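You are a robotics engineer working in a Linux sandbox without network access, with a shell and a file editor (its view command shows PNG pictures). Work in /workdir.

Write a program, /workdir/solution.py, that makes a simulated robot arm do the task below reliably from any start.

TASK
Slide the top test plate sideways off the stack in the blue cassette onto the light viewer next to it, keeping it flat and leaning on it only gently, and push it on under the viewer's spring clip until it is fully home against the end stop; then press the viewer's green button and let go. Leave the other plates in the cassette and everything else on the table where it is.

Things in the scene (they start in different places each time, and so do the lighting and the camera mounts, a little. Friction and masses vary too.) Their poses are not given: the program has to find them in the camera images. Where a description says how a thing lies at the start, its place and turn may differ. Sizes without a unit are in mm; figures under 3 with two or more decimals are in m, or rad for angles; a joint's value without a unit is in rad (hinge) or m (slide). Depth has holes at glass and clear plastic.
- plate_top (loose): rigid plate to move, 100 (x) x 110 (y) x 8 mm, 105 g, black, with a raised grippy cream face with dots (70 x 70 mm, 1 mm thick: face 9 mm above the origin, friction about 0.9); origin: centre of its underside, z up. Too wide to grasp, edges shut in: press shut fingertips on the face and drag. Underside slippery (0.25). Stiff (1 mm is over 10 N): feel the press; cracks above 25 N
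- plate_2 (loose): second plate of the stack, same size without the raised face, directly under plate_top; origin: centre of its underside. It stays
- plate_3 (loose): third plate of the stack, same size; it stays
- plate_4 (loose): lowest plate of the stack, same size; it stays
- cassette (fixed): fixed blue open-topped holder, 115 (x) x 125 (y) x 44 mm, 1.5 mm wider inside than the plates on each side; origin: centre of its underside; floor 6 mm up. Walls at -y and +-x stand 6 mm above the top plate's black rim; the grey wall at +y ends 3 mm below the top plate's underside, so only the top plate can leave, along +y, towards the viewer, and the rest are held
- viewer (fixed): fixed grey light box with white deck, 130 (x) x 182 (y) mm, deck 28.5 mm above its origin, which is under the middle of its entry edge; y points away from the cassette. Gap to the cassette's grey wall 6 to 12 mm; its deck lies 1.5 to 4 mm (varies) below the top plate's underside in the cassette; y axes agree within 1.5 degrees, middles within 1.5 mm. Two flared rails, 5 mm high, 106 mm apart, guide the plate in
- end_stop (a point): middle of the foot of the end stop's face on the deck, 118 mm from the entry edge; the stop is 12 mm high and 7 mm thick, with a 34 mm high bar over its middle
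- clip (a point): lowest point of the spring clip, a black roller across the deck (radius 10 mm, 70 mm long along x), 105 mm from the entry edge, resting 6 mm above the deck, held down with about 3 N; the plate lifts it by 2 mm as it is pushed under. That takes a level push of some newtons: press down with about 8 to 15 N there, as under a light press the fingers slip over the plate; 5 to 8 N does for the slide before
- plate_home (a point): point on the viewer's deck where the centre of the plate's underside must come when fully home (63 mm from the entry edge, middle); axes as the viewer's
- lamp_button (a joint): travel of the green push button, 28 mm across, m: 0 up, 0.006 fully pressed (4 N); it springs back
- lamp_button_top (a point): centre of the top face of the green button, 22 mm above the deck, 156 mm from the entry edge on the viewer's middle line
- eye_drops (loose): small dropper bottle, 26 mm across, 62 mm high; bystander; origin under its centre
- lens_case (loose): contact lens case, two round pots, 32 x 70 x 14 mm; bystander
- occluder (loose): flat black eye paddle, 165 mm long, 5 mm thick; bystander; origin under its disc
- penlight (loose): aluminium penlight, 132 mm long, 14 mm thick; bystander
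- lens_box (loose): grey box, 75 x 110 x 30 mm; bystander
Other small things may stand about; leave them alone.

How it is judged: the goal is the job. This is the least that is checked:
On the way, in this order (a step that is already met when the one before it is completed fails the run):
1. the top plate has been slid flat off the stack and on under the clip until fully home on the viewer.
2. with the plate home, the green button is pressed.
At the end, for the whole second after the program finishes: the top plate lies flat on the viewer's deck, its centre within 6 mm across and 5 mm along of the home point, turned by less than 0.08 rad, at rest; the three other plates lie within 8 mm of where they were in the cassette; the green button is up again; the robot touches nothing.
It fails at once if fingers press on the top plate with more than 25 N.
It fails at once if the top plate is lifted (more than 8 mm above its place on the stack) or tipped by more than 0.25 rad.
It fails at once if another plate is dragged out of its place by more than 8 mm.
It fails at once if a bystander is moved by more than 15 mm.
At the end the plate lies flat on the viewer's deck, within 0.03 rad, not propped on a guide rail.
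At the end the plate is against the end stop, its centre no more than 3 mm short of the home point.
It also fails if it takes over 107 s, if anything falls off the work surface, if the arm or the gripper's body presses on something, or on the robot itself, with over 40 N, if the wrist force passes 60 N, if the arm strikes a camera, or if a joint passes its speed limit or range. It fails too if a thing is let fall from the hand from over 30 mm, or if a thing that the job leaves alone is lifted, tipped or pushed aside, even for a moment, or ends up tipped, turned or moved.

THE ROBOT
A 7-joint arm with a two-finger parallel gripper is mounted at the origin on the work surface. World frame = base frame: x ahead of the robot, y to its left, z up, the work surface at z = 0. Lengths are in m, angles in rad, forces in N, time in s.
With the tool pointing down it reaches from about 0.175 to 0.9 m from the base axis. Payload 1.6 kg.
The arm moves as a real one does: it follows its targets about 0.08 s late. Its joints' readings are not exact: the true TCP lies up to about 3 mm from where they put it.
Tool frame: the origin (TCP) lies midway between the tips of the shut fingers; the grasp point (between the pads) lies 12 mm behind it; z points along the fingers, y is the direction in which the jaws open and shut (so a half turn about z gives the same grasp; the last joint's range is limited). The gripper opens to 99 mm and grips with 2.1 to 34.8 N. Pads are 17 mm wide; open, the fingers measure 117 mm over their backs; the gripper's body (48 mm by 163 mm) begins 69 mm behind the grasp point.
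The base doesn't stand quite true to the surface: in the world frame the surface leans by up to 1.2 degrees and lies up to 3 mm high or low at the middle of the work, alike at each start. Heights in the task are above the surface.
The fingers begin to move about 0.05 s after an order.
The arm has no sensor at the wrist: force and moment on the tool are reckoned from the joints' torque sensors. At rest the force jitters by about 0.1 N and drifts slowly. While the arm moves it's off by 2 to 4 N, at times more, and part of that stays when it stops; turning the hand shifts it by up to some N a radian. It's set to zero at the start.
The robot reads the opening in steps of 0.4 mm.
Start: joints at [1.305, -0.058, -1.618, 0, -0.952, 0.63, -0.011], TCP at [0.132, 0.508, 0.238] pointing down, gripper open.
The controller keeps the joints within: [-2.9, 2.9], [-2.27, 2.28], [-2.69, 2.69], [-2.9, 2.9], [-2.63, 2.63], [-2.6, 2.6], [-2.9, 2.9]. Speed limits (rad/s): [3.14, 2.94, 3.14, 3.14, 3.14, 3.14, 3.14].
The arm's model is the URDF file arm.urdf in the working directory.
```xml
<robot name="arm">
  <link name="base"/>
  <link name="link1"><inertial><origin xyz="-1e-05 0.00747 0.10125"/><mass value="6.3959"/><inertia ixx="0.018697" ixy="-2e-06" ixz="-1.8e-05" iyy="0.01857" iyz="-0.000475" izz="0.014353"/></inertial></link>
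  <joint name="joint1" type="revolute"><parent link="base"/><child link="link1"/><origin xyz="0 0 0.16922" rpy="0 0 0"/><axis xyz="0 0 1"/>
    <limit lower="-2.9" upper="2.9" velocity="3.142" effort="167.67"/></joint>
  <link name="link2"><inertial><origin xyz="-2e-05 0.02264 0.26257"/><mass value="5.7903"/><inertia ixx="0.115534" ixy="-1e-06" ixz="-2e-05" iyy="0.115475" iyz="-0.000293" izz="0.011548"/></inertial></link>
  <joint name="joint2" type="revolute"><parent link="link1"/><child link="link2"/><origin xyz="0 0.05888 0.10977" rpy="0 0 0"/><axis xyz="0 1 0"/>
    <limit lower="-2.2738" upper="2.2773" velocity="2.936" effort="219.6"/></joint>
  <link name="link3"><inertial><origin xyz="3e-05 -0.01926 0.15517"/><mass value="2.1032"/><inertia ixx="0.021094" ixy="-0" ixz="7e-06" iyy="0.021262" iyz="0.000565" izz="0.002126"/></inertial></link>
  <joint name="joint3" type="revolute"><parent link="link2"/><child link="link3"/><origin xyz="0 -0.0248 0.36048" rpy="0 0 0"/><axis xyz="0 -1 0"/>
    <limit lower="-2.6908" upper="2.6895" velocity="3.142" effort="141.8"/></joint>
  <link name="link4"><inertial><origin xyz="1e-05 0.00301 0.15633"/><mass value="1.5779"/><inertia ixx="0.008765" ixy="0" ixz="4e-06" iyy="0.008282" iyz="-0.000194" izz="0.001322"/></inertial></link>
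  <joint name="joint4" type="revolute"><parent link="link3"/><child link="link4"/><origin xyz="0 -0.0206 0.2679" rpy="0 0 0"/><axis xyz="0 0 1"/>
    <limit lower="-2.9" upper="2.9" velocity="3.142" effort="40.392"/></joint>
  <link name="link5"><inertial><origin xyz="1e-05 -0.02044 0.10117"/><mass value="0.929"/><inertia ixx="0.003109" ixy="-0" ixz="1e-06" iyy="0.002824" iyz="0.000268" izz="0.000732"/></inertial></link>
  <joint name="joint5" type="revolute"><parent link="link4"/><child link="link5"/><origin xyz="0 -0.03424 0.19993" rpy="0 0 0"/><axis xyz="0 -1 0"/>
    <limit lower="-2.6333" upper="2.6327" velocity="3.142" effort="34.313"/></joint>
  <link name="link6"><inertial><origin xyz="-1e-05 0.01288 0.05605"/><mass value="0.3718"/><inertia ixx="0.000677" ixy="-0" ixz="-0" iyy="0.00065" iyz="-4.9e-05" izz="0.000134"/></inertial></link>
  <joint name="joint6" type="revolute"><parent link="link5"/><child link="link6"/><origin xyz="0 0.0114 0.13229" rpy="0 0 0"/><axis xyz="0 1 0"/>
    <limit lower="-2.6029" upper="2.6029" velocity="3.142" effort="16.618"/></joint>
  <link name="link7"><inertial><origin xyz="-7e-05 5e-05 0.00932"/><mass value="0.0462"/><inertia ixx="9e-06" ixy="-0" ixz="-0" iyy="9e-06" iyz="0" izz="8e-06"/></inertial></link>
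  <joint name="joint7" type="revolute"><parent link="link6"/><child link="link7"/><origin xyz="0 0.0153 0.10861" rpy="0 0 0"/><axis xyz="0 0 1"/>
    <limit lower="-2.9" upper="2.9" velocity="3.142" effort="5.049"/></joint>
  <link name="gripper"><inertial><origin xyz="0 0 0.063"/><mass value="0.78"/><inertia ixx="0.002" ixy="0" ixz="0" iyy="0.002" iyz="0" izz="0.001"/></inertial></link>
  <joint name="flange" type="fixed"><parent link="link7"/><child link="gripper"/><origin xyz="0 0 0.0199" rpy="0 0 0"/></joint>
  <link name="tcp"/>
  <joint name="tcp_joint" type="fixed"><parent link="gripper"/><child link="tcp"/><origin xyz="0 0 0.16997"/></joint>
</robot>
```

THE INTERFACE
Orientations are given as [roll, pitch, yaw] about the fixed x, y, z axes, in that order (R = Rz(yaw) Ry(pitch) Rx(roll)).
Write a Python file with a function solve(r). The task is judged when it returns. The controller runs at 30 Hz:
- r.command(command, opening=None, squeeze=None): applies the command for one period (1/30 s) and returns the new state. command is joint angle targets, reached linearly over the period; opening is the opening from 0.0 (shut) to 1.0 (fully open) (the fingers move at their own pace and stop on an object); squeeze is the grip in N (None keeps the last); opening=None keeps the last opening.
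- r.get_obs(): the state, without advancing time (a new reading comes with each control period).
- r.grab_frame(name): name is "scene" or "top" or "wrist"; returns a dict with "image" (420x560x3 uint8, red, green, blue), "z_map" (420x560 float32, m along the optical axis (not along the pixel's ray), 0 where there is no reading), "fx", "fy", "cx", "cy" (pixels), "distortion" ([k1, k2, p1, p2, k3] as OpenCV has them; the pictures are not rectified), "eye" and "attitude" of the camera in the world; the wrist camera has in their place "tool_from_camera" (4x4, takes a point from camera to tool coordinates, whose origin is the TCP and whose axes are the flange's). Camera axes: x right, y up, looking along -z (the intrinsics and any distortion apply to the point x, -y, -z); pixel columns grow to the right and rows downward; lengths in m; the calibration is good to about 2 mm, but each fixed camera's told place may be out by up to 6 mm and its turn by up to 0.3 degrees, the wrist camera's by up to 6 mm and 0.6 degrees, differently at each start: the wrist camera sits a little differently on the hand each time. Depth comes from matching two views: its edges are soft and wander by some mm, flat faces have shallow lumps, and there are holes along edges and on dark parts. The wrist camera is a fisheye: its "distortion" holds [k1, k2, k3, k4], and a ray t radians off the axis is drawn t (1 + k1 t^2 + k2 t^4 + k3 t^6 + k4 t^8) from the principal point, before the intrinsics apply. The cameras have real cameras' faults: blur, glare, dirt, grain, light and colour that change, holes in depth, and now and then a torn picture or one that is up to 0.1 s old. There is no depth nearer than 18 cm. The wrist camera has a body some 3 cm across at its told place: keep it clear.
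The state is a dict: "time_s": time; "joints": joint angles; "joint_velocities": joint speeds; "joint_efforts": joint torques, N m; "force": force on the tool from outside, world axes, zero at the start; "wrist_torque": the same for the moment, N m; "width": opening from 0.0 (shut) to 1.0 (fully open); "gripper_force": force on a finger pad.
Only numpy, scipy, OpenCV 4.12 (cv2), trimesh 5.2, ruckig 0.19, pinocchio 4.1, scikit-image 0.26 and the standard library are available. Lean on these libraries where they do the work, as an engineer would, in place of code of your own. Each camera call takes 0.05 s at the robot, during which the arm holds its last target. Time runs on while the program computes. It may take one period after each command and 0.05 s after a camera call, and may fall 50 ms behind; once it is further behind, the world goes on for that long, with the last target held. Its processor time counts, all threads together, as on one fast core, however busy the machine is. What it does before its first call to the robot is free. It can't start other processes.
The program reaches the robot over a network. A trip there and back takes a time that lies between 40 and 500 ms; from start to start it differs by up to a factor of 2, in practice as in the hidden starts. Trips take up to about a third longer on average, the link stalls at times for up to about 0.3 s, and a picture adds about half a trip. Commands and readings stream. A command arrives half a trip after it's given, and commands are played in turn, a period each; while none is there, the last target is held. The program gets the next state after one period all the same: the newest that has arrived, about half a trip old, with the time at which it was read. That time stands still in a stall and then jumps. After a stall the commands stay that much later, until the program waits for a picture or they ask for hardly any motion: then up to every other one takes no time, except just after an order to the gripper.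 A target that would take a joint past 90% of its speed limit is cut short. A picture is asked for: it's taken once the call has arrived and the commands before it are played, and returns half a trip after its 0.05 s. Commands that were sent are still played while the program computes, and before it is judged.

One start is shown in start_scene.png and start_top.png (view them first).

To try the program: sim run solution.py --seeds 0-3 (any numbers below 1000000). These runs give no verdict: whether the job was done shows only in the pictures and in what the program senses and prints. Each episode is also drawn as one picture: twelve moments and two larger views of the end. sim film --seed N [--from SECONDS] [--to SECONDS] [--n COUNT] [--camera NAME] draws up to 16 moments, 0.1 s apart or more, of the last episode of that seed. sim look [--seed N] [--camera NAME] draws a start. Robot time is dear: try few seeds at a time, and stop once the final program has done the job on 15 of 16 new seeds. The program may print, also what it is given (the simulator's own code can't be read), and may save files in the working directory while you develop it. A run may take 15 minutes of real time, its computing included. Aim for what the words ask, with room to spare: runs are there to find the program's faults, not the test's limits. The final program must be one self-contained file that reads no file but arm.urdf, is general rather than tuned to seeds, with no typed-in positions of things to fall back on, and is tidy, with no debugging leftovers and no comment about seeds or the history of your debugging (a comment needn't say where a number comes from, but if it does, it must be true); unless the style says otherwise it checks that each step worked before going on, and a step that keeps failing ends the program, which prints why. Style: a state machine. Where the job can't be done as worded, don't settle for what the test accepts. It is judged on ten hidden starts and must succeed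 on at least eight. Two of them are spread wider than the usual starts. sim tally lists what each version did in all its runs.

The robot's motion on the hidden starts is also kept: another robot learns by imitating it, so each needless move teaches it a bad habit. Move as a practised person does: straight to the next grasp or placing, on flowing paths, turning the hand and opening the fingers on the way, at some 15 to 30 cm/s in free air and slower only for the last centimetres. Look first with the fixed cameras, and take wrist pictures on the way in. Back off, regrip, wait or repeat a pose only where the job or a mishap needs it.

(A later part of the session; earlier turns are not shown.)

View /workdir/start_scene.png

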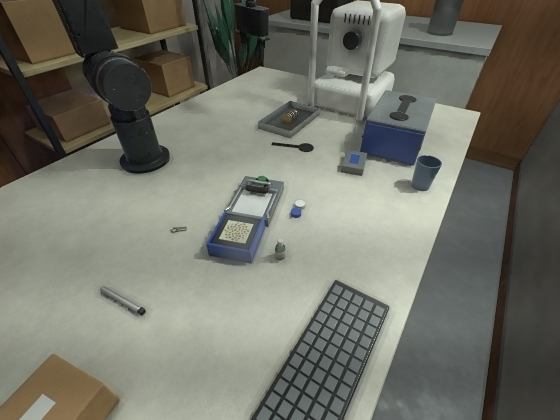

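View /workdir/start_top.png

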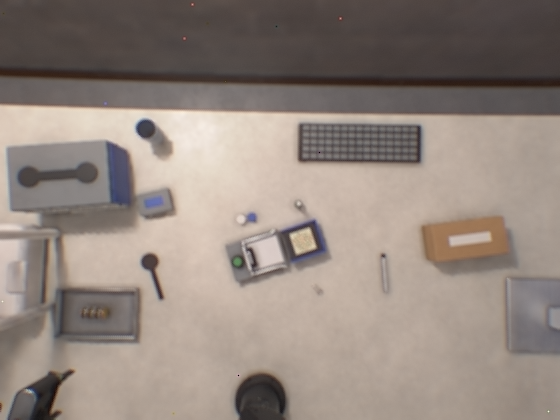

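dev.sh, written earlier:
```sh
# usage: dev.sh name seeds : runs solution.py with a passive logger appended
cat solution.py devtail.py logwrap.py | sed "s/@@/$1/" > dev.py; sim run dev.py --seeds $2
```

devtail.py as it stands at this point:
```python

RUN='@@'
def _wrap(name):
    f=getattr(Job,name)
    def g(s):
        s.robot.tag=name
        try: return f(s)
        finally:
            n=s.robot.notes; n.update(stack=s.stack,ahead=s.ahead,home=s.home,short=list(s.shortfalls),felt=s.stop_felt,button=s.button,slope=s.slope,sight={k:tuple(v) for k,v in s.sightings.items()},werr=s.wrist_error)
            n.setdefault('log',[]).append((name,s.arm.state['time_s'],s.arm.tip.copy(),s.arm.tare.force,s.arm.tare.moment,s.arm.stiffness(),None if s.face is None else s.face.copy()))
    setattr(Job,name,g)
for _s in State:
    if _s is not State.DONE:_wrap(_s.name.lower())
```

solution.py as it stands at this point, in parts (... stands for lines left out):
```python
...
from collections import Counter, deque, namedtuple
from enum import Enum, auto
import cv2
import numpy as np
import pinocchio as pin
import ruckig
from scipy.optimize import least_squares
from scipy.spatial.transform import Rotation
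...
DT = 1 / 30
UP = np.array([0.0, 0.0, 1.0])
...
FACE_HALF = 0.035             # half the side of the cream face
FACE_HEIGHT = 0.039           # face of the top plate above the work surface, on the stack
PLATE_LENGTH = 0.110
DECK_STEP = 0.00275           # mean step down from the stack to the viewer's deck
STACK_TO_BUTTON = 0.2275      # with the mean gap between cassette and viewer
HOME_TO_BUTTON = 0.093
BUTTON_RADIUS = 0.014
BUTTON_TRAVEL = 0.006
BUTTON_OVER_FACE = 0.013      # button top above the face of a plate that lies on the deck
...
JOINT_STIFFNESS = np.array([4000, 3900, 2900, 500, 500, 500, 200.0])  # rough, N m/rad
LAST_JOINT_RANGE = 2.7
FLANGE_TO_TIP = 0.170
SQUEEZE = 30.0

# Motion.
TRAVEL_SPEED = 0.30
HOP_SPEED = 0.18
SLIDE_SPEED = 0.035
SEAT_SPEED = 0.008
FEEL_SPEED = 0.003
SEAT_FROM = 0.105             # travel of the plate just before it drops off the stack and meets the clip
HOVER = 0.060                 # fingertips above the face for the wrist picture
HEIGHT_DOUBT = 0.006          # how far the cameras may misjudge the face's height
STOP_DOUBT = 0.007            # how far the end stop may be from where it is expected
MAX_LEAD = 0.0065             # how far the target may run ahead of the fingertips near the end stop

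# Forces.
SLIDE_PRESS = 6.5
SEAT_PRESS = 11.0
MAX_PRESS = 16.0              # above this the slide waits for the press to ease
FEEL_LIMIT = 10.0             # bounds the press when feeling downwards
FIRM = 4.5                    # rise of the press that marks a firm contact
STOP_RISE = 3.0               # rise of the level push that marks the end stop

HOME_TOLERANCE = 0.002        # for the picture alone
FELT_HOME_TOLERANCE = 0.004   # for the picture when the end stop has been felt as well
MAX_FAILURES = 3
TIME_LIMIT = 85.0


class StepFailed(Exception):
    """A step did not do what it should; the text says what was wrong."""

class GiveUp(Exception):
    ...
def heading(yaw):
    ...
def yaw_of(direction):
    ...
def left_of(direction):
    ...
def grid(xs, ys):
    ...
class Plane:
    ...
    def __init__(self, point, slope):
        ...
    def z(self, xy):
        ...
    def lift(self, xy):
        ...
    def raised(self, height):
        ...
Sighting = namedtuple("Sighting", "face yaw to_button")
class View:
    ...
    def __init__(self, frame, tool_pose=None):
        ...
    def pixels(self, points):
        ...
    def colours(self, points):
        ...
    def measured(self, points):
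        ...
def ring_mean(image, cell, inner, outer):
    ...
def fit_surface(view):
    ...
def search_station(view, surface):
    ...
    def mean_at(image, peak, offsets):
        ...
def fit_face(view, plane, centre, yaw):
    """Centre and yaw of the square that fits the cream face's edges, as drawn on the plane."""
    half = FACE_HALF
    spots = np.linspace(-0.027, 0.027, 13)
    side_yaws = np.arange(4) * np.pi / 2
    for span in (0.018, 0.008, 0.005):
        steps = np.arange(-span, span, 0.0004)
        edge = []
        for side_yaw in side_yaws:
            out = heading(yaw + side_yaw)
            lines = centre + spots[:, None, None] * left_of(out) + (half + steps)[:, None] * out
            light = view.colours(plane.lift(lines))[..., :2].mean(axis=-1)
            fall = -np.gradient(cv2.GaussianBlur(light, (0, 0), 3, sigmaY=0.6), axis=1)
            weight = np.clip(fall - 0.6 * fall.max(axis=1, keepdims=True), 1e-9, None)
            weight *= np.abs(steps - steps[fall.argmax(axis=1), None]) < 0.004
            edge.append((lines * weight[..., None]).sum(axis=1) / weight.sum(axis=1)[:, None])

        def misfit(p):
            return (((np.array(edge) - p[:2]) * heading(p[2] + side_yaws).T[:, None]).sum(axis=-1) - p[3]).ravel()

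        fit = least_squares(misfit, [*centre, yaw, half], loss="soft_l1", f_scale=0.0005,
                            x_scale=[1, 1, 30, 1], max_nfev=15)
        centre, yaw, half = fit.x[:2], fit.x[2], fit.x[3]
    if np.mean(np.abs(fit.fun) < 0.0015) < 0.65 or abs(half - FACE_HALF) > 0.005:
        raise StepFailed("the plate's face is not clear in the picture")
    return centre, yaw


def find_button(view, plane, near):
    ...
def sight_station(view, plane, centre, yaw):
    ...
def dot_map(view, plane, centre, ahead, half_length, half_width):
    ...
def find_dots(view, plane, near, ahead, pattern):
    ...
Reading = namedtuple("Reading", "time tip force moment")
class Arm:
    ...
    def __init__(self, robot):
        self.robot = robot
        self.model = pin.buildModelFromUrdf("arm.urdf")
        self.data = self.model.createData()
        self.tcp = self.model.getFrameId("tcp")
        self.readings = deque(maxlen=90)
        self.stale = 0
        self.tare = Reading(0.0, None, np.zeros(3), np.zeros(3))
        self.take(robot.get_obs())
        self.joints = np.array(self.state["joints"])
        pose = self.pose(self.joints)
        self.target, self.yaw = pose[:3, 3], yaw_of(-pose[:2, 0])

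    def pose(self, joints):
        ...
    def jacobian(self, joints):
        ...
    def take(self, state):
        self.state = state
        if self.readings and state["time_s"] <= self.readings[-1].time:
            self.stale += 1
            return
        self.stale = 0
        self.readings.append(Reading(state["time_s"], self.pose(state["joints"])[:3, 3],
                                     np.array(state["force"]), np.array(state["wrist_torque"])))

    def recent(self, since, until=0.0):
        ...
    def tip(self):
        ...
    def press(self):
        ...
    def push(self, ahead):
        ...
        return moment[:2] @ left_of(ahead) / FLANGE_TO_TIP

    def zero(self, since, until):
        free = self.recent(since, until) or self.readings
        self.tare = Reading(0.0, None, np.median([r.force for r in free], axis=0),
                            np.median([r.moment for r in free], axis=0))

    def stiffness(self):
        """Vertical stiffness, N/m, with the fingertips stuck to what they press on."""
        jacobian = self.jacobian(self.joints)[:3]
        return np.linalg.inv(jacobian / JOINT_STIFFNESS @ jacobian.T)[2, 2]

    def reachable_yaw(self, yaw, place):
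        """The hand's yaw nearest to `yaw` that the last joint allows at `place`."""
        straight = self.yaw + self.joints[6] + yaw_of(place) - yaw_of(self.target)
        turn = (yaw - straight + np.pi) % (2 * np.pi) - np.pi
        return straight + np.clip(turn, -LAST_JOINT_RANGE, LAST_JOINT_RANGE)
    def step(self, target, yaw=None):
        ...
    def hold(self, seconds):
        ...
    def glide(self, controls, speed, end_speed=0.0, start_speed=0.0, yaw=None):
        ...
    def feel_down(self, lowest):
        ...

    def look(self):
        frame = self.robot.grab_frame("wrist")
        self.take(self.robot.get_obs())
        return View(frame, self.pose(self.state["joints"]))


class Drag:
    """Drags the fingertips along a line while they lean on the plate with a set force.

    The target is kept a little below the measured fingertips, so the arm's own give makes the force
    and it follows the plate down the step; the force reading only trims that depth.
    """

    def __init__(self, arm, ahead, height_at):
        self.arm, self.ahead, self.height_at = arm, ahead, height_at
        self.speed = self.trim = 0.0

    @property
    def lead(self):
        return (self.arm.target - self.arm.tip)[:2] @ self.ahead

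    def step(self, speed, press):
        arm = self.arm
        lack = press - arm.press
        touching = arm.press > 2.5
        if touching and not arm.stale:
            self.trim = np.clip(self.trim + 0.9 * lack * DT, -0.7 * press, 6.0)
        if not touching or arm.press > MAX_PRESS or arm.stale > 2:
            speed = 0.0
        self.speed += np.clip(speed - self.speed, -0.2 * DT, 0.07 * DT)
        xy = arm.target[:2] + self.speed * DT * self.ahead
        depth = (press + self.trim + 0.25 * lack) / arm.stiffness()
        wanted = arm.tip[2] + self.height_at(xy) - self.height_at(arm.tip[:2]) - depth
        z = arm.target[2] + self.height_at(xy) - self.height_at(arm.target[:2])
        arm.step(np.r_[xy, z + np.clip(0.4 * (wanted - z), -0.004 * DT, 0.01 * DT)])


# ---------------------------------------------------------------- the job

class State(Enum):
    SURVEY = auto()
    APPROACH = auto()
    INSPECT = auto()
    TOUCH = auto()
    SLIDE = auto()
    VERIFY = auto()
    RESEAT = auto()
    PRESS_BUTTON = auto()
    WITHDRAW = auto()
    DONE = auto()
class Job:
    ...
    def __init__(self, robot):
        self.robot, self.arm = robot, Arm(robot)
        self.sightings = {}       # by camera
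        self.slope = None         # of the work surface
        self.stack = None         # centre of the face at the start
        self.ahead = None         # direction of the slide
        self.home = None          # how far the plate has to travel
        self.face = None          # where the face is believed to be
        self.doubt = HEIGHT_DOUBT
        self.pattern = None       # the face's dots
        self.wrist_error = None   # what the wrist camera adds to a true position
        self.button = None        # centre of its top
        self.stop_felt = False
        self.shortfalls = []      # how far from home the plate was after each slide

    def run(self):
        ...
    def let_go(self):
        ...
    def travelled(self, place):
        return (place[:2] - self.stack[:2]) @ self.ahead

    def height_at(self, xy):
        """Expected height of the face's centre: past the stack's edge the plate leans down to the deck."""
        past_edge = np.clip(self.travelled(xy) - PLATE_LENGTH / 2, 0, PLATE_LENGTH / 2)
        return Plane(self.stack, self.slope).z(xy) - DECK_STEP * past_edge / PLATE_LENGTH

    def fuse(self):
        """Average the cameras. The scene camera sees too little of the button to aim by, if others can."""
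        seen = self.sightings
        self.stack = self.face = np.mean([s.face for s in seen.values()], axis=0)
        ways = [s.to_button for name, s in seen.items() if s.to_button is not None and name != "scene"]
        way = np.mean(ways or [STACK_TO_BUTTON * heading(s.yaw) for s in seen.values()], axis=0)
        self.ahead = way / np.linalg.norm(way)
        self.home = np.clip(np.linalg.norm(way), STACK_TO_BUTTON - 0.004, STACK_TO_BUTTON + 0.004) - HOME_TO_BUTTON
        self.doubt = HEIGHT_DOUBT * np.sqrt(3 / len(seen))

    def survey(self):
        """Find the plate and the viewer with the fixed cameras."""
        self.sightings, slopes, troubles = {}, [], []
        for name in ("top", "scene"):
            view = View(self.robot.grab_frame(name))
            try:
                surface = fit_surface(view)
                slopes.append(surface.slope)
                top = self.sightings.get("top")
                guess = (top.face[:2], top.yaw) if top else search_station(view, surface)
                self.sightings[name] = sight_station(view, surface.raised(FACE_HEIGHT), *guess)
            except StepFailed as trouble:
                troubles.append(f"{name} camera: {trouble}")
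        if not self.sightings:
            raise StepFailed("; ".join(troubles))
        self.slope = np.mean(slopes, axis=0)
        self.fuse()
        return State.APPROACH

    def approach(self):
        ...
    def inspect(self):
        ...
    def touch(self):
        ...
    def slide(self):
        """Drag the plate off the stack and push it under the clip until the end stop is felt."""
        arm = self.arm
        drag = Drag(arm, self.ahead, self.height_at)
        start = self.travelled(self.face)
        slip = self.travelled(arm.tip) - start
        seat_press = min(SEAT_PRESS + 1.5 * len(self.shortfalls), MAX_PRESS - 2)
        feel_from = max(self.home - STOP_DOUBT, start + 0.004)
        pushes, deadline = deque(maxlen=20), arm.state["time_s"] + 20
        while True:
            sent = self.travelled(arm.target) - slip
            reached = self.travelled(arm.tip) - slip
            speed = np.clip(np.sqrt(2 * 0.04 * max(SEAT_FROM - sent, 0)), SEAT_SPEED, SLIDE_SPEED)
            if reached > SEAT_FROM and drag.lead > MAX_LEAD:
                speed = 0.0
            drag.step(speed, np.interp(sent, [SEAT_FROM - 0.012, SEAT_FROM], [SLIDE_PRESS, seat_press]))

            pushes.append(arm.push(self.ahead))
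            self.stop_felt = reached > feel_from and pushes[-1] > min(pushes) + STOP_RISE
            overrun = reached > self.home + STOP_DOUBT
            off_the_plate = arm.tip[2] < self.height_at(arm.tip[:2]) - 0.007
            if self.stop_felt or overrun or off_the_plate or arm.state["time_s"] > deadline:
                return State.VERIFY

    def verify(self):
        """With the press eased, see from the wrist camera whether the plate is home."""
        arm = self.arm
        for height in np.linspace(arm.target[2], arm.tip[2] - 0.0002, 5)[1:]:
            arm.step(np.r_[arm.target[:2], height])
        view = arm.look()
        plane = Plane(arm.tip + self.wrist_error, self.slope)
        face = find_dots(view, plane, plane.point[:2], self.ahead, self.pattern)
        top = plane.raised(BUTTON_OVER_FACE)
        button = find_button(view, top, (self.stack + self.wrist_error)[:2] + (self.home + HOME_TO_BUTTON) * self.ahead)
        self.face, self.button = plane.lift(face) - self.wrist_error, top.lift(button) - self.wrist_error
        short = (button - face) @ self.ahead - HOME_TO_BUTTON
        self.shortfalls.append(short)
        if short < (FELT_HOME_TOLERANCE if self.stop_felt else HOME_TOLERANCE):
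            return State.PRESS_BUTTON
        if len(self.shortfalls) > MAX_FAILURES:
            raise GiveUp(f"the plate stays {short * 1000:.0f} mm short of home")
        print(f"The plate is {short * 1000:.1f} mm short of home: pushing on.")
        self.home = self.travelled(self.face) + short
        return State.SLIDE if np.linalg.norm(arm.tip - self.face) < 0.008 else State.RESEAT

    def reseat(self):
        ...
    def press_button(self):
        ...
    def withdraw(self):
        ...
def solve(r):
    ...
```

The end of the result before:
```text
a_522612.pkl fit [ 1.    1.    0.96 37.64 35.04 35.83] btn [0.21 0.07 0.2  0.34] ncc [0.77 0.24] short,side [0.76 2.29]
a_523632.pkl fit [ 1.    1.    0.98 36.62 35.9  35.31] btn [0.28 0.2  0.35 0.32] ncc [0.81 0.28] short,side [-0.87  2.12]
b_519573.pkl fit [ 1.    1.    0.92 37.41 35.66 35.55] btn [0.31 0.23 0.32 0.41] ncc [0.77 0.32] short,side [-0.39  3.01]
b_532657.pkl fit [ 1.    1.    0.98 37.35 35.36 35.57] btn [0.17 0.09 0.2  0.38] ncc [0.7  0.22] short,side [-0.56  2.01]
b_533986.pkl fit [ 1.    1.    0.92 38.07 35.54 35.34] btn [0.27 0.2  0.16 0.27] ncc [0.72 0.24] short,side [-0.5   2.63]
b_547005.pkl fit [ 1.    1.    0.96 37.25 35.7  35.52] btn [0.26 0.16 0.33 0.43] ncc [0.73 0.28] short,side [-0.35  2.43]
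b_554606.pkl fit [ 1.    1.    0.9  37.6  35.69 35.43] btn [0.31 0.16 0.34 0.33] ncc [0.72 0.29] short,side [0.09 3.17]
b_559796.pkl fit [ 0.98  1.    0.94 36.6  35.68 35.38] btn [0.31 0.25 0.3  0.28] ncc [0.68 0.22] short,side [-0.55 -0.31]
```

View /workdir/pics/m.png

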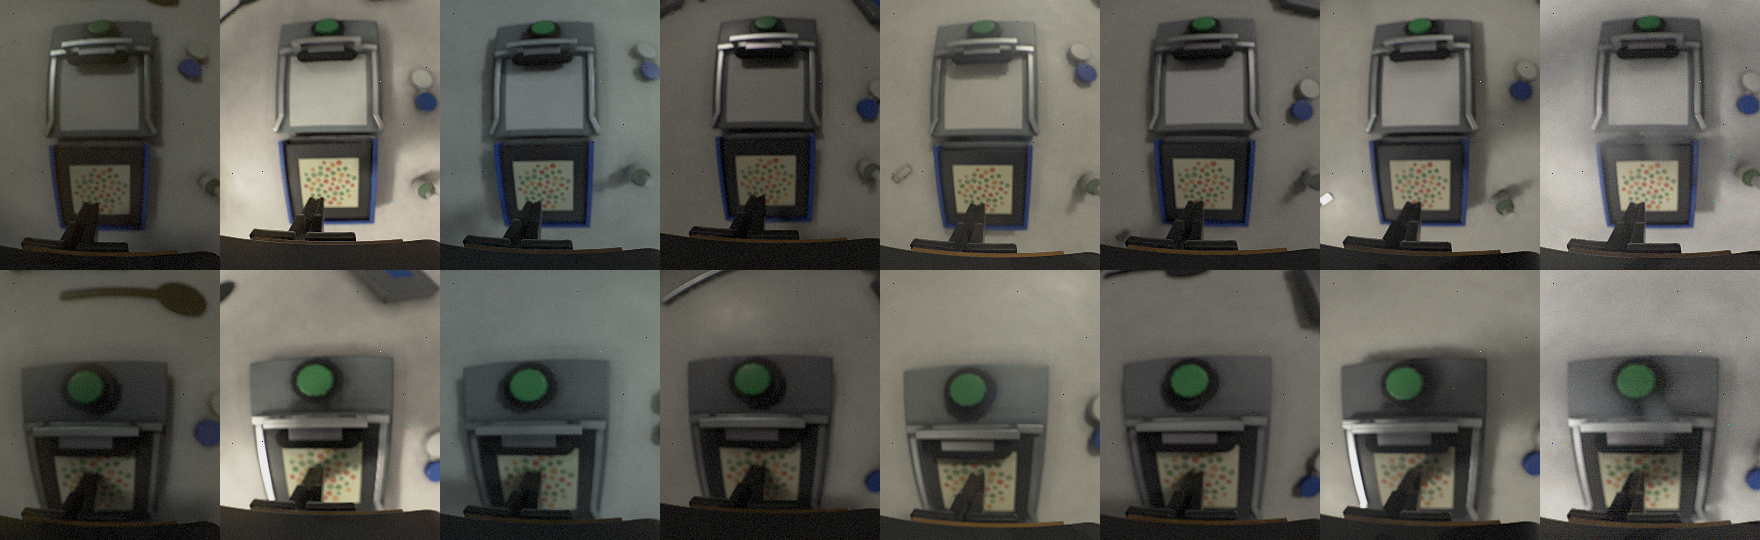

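```bash
cd /workdir; python - <<'E'
s=open('solution.py').read()
def rep(a,b):
    global s
    assert s.count(a)==1,a
    s=s.replace(a,b)
rep('''    def stiffness(self):
        """Vertical stiffness, N/m, with the fingertips stuck to what they press on."""
        jacobian = self.jacobian(self.joints)[:3]
        return np.linalg.inv(jacobian / JOINT_STIFFNESS @ jacobian.T)[2, 2]
''','''    def compliance(self):
        """How far the fingertips give under a force on them, m/N."""
        jacobian = self.jacobian(self.joints)[:3]
        return jacobian / JOINT_STIFFNESS @ jacobian.T

    def stiffness(self):
        """Vertical stiffness, N/m, with the fingertips stuck to what they press on."""
        return np.linalg.inv(self.compliance())[2, 2]
''')
a=s.index('class Drag:');b=s.index('# ---------------------------------------------------------------- the job')
s=s[:a]+'''class Drag:
    """Drags the fingertips along a line while they lean on the plate with a set force.

    The target is kept a little below the measured fingertips, so the arm's own give makes the force
    and it follows the plate down the step; the force reading only trims that depth. The press also
    bends the arm sideways, so the target runs beside the line by as much.
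    """

    def __init__(self, arm, origin, ahead, height_at):
        self.arm, self.origin, self.ahead, self.height_at = arm, origin, ahead, height_at
        self.speed = self.trim = 0.0

    @property
    def lead(self):
        return (self.arm.target - self.arm.tip)[:2] @ self.ahead

    def step(self, speed, press):
        arm = self.arm
        touching = arm.press > 2.5
        lack = min(press - arm.press, 2.5)
        if touching and not arm.stale:
            self.trim = np.clip(self.trim + 0.9 * lack * DT, -0.7 * press, 6.0)
        if not touching or arm.press > MAX_PRESS or arm.stale > 2:
            speed = 0.0
        self.speed += np.clip(speed - self.speed, -0.2 * DT, 0.07 * DT)

        left = left_of(self.ahead)
        aside = (self.origin - press * arm.compliance()[:2, 2] - arm.target[:2]) @ left
        xy = arm.target[:2] + self.speed * DT * self.ahead + np.clip(aside, -0.002 * DT, 0.002 * DT) * left

        depth = (press + self.trim + 0.25 * lack) / arm.stiffness()
        wanted = arm.tip[2] + self.height_at(xy) - self.height_at(arm.tip[:2]) - depth
        z = arm.target[2] + self.height_at(xy) - self.height_at(arm.target[:2])
        arm.step(np.r_[xy, z + np.clip(0.4 * (wanted - z), -0.004 * DT, 0.01 * DT)])


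'''+s[b:]
rep("Drag(arm, self.ahead,","Drag(arm, self.face[:2], self.ahead,")
rep("abs(half - FACE_HALF) > 0.005","abs(half - FACE_HALF) > 0.007")
rep('''SEAT_SPEED = 0.008
''','''SEAT_SPEED = 0.009
STOP_SPEED = 0.004
''')
rep('''            speed = np.clip(np.sqrt(2 * 0.04 * max(SEAT_FROM - sent, 0)), SEAT_SPEED, SLIDE_SPEED)
            if reached''','''            speed = np.clip(np.sqrt(2 * 0.04 * max(SEAT_FROM - sent, 0)), SEAT_SPEED, SLIDE_SPEED)
            if sent > self.home + 0.002:
                speed = STOP_SPEED
            if reached''')
rep("MAX_LEAD = 0.0065 ","MAX_LEAD = 0.007  ")
rep("SEAT_PRESS = 11.0","SEAT_PRESS = 10.5")
rep("deque(maxlen=20)","deque(maxlen=25)")
rep("self.stop_felt = reached","stop_felt = reached")
rep("if self.stop_felt or","if stop_felt or")
rep("        self.stop_felt = False\n","")
rep('''HOME_TOLERANCE = 0.002        # for the picture alone
FELT_HOME_TOLERANCE = 0.004   # for the picture when the end stop has been felt as well
''','''HOME_TOLERANCE = 0.0018       # how far short of home the plate may look
BLOCKED_TOLERANCE = 0.004     # the same, once a further push has not moved it
''')
rep('''        self.shortfalls.append(short)
        if short < (FELT_HOME_TOLERANCE if self.stop_felt else HOME_TOLERANCE):''','''        blocked = self.shortfalls and abs(short - self.shortfalls[-1]) < 0.0007
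        self.shortfalls.append(short)
        if short < (BLOCKED_TOLERANCE if blocked else HOME_TOLERANCE):''')
a=s.index('    def fuse');b=s.index('    def survey')
s=s[:a]+'''    def fuse(self):
        """Average the cameras. The bar hides part of the button from all but the top one."""
        seen = self.sightings
        self.stack = np.mean([s.face for s in seen.values()], axis=0)
        self.face = self.stack.copy()
        self.doubt = HEIGHT_DOUBT * np.sqrt(3 / len(seen))
        ways = {name: s.to_button for name, s in seen.items() if s.to_button is not None and name != "scene"}
        way = np.mean(list(ways.values()) or [heading(s.yaw) for s in seen.values()], axis=0)
        self.ahead = way / np.linalg.norm(way)
        to_button = np.linalg.norm(ways["top"]) if "top" in ways else STACK_TO_BUTTON
        self.home = np.clip(to_button, STACK_TO_BUTTON - 0.004, STACK_TO_BUTTON + 0.004) - HOME_TO_BUTTON

'''+s[b:]
rep('''        button = find_button(view, top, (self.stack + self.wrist_error)[:2] + (self.home + HOME_TO_BUTTON) * self.ahead)
''','''        expected = (self.stack + self.wrist_error)[:2] + (self.home + HOME_TO_BUTTON) * self.ahead
        button = find_button(view, top, expected)
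''')
open('solution.py','w').write(s)
E
sed -i 's/,felt=s.stop_felt//' devtail.py
bash dev.sh c 5,6,9 2>&1 | grep -v drawn
# fault injection: far too light a press on the first try
cat solution.py devtail.py logwrap.py | sed "s/@@/cf/; s/seat_press = min(.*/seat_press = 12.0 if self.shortfalls else 3.5/; s/touching = arm.press > 2.5/touching = arm.press > 1.0/" > fault.py; sim run fault.py --seeds 3 | grep -v drawn
python show.py c_ cf_; python vis_check.py c_ cf_
```

View /workdir/pics/s0.png

```text
seed 5: ran (22.21 s)
  peaks (forces smoothed over 0.04 s; joint_speed as a share of its limit): {'wrist_N': 16.98, 'joint_speed': 0.25}
  printed:
    Done: the plate is home and the button has been pressed.
    data/c_532657.pkl
seed 6: ran (24.22 s)
  peaks (forces smoothed over 0.04 s; joint_speed as a share of its limit): {'wrist_N': 16.43, 'joint_speed': 0.28}
  printed:
    Done: the plate is home and the button has been pressed.
    data/c_559796.pkl
seed 9: ran (23.32 s, 0.05 s of it while the program computed)
  peaks (forces smoothed over 0.04 s; joint_speed as a share of its limit): {'wrist_N': 14.67, 'joint_speed': 0.27}
  printed:
    Done: the plate is home and the button has been pressed.
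    data/c_532928.pkl
3 run
seed 3: ran (24.36 s)
  peaks (forces smoothed over 0.04 s; joint_speed as a share of its limit): {'wrist_N': 10.68, 'joint_speed': 0.27}
  printed:
    Done: the plate is home and the button has been pressed.
    data/cf_547005.pkl
1 run
data/c_532657.pkl stack [467.1  26.3  34.3] yaw 81 home 132.4 short [-0.6] None k 10.3 tare 0.5
    dz {'top': -1.2, 'scene': 1.2, 'wrist': -2.6} dxy [array([-1.7,  1.1]), array([-2.1, -2.7]), array([3.8, 1.6])] btn [[225.4, -0.1], [225.0, -0.2], [224.5, 0.1]]
     [('survey', 0.0), ('approach', 3.5), ('inspect', 4.1), ('touch', 7.8), ('slide', 16.0), ('verify', 16.6), ('press_button', 19.7), ('withdraw', 20.7)]
     end travel 135.3 slip [1.3 0.1] button depth 6.0 maxFz [ 7.  13.  12.2]
data/c_532928.pkl stack [439.9 -53.3  34.8] yaw 81 home 134.3 short [-0.2] None k 10.8 tare -2.6
    dz {'top': 3.4, 'scene': 3.7, 'wrist': 1.8} dxy [array([3.6, 2.6]), array([-6. ,  0.4]), array([ 2.4, -3. ])] btn [[227.3, -1.0], [227.0, -2.2], [228.7, 1.0]]
     [('survey', 0.0), ('approach', 3.6), ('inspect', 4.1), ('touch', 8.9), ('slide', 17.2), ('verify', 17.8), ('press_button', 20.8), ('withdraw', 21.8)]
     end travel 137.8 slip [1.6 0. ] button depth 6.2 maxFz [3.4 9.4 9.5]
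data/c_559796.pkl stack [ 461.5 -182.9   36.3] yaw 70 home 135.1 short [0.1] None k 9.7 tare 0.4
    dz {'top': 5.9, 'scene': -2.3, 'wrist': 5.5} dxy [array([-0.8, -1.4]), array([-2.9,  4.2]), array([ 3.6, -2.8])] btn [[228.1, 0.5], [228.2, -3.0], [225.2, -0.5]]
     [('survey', 0.0), ('approach', 4.1), ('inspect', 4.8), ('touch', 9.9), ('slide', 17.8), ('verify', 18.5), ('press_button', 21.7), ('withdraw', 22.6)]
     end travel 135.5 slip [ 0.2 -0.2] button depth 5.9 maxFz [ 6.5 13.7 11.4]
data/cf_547005.pkl stack [525.3 -59.3  35.7] yaw 90 home 134.2 short [-0.2] None k 9.0 tare -1.2
    dz {'top': 3.2, 'scene': -1.6, 'wrist': 3.1} dxy [array([ 0.1, -2. ]), array([-1.7,  2. ]), array([ 1.6, -0.1])] btn [[227.2, 0.2], [224.3, -1.9], [223.8, -0.2]]
     [('survey', 0.0), ('approach', 3.8), ('inspect', 4.3), ('touch', 8.5), ('slide', 18.4), ('verify', 18.9), ('press_button', 21.8), ('withdraw', 22.8)]
     end travel 140.6 slip [6.  0.3] button depth 5.8 maxFz [2.7 8.4 8.9]
c_532657.pkl fit [ 1.    1.    0.96 37.35 35.42 35.55] btn [0.17 0.09 0.19 0.37] ncc [0.72 0.24] short,side [-0.58  0.24]
c_532928.pkl fit [ 0.98  1.    0.94 39.02 35.48 35.51] btn [0.22 0.12 0.14 0.25] ncc [0.71 0.23] short,side [-0.18  0.5 ]
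c_559796.pkl fit [ 0.98  1.    0.96 36.6  35.61 35.42] btn [0.31 0.25 0.32 0.28] ncc [0.7  0.25] short,side [ 0.17 -2.27]
cf_547005.pkl fit [ 1.    1.    0.94 37.25 35.78 35.48] btn [0.26 0.16 0.33 0.43] ncc [0.73 0.27] short,side [-0.19 -0.43]
```

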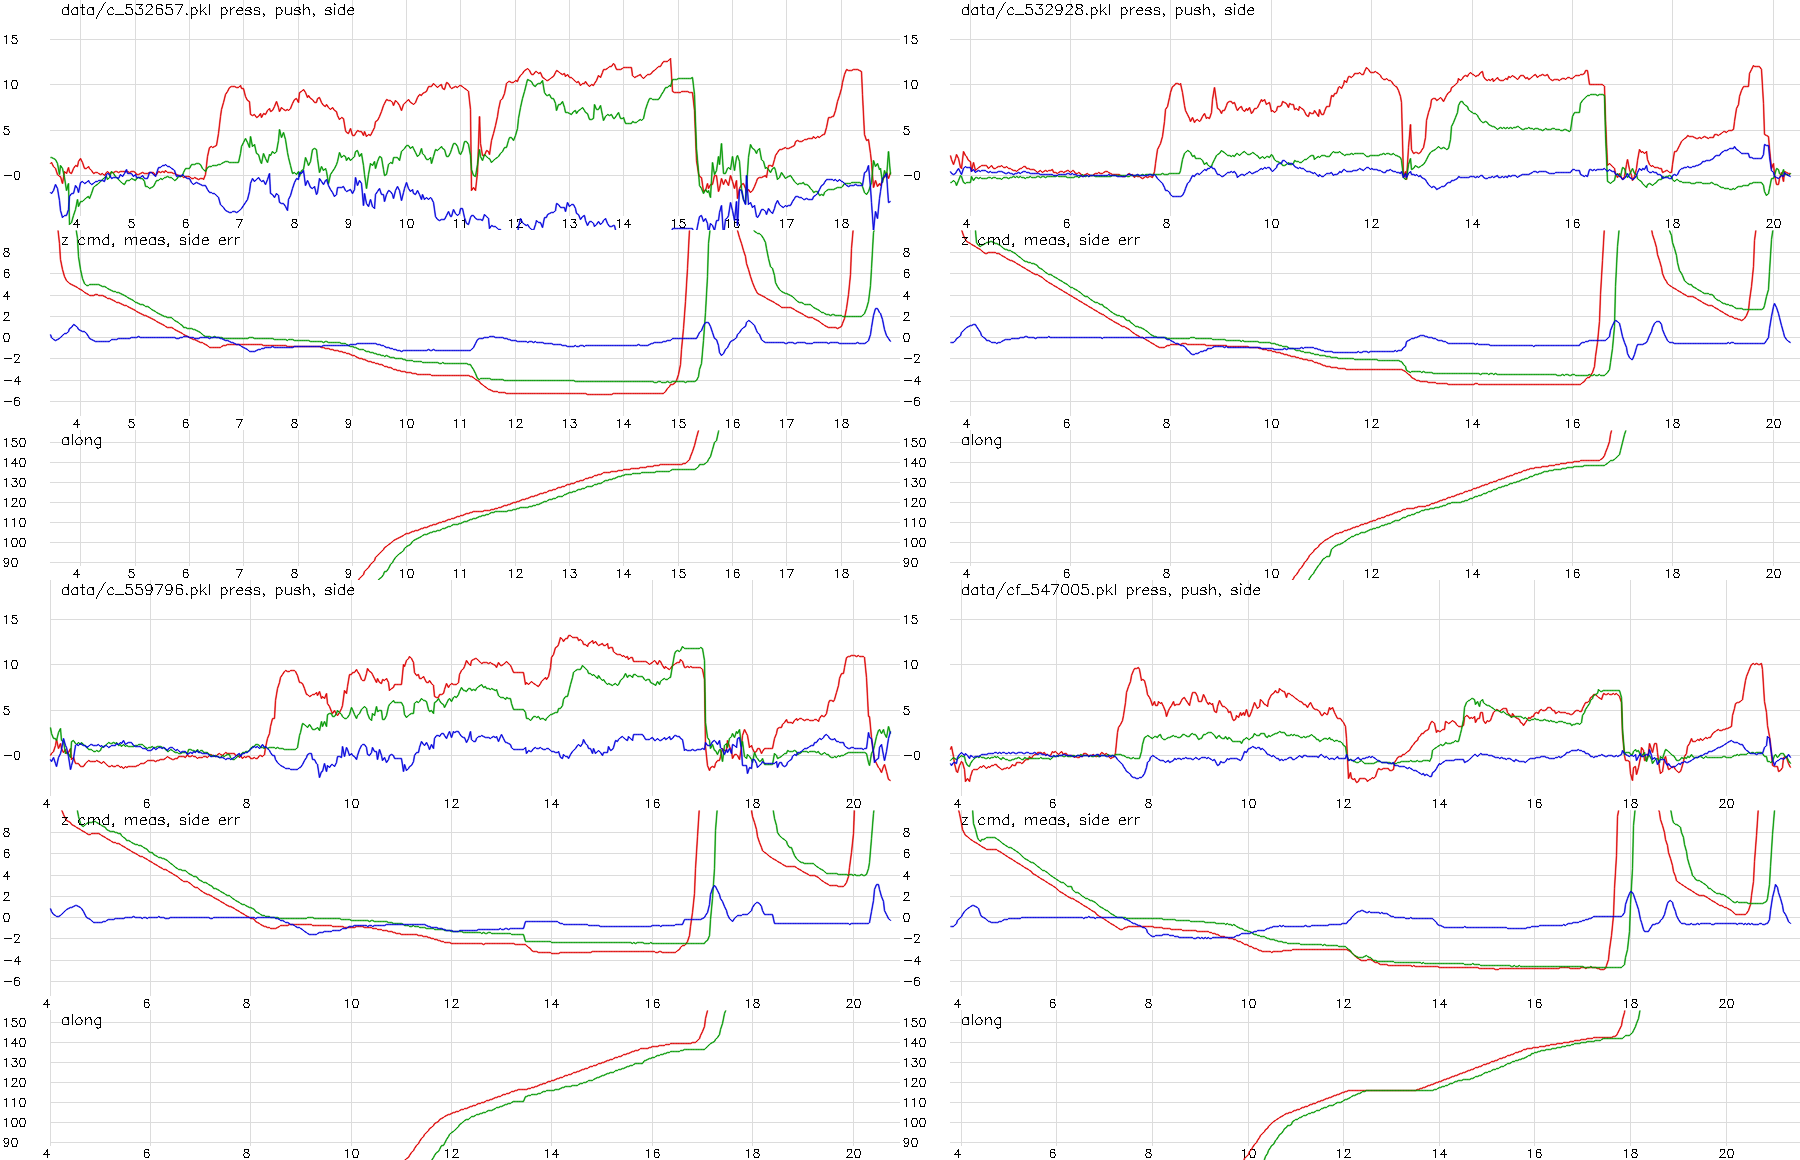

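```bash
cd /workdir; python - <<'E'
s=open('solution.py').read()
a='''        touching = arm.press > 2.5
        lack = min(press - arm.press, 2.5)
        if touching and not arm.stale:
            self.trim = np.clip(self.trim + 0.9 * lack * DT, -0.7 * press, 6.0)
        if not touching or arm.press > MAX_PRESS or arm.stale > 2:
'''
b='''        lack = min(press - arm.press, 2.5)
        if not arm.stale:
            self.trim = np.clip(self.trim + 0.9 * lack * DT, -0.7 * press, 6.0)
        if not MIN_PRESS < arm.press < MAX_PRESS or arm.stale > 2:
'''
assert a in s;s=s.replace(a,b)
a='MAX_PRESS = 16.0              # above this the slide waits for the press to ease\n'
assert a in s;s=s.replace(a,'MIN_PRESS = 2.5               # the slide waits while the press is outside this range\nMAX_PRESS = 16.0\n')
s=s.replace("        self.stale = 0\n        self.tare","        self.stale = 0            # periods since the last new reading\n        self.tare")
open('solution.py','w').write(s)
f=s.replace('''            pushes.append(arm''','''            if not self.shortfalls and reached > 0.106:
                arm.glide([arm.target+0.004*UP],0.05); arm.glide([arm.target+np.r_[0.018*self.ahead,0]],0.05); arm.feel_down(arm.target[2]-0.012); return State.VERIFY
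            if len(self.shortfalls)==1 and reached > self.home-0.009: return State.VERIFY
            pushes.append(arm''')
open('fault.py','w').write(f+open('devtail.py').read().replace('@@','df')+open('logwrap.py').read())
E
sim run fault.py --seeds 9 | grep -v drawn; python show.py df_
cat > reach.py <<'E'
import solution as S, numpy as np, itertools
class R:
    def __init__(s): s.q=np.array([1.305,-0.058,-1.618,0,-0.952,0.63,-0.011]);s.t=0;s.Q=[s.q]
    def get_obs(s): return dict(time_s=s.t,joints=s.q,force=np.zeros(3),wrist_torque=np.zeros(3),width=0)
    def command(s,q,**k): s.q=q;s.t+=1/30;s.Q.append(q);return s.get_obs()
mx=np.zeros(7);vm=0;ks=[]
for x,y,yaw in itertools.product([.33,.5,.66],[-.38,0,.2],[40,90,140]):
    r=R();j=S.Job(r);j.face=np.array([x,y,.035]);j.ahead=S.heading(np.radians(yaw));u=np.r_[j.ahead,0]
    try:
        j.approach();j.arm.glide([j.face],.18);k=j.arm.stiffness();j.arm.glide([j.face+u*.135],.1);j.arm.glide([j.face+u*.23],.18)
    except S.GiveUp as e: print(x,y,yaw,e);continue
    Q=np.array(r.Q);mx=np.maximum(mx,abs(Q).max(0));vm=max(vm,abs(np.diff(Q,axis=0)).max()*30);ks.append(k)
    e=np.degrees(j.arm.yaw)-yaw
    if abs(e)>.1:print(x,y,yaw,'yaw off',e)
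print(mx.round(2),vm,min(ks),max(ks))
E
python reach.py
```

View /workdir/pics/s0.png

```text
seed 9: ran (29.52 s)
  peaks (forces smoothed over 0.04 s; joint_speed as a share of its limit): {'wrist_N': 19.92, 'joint_speed': 0.27}
  printed:
    The plate is 26.7 mm short of home: pushing on.
    The plate is 5.8 mm short of home: pushing on.
    Done: the plate is home and the button has been pressed.
    data/df_532928.pkl
1 run
data/df_532928.pkl stack [440.1 -53.4  34.8] yaw 81 home 136.6 short [26.7  5.8 -0.2] None k 10.8 tare -2.5
    dz {'top': 3.4, 'scene': 4.4, 'wrist': 1.6} dxy [array([3.5, 2.7]), array([-5.6,  0. ]), array([ 2.1, -2.7])] btn [[227.3, -1.0], [227.3, -1.6], [228.8, 1.0]]
     [('survey', 0.0), ('approach', 3.6), ('inspect', 4.1), ('touch', 8.9), ('slide', 16.0), ('verify', 16.5), ('reseat', 17.2), ('touch', 19.1), ('slide', 21.9), ('verify', 22.5), ('slide', 23.5), ('verify', 24.0), ('press_button', 27.1), ('withdraw', 28.0)]
     end travel 128.4 slip [19.   0.6] button depth 6.2 maxFz [ 5.8 14.7  9.4]
0.33 -0.38 140 yaw off -344.3754974707467
0.5 -0.38 140 yaw off -23.184858415191712
0.66 -0.38 140 yaw off -15.881536274124812
[1.3  1.13 2.55 0.   1.33 1.02 2.7 ] 1.501016213166444 5311.525242092278 12764.277538883991
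```

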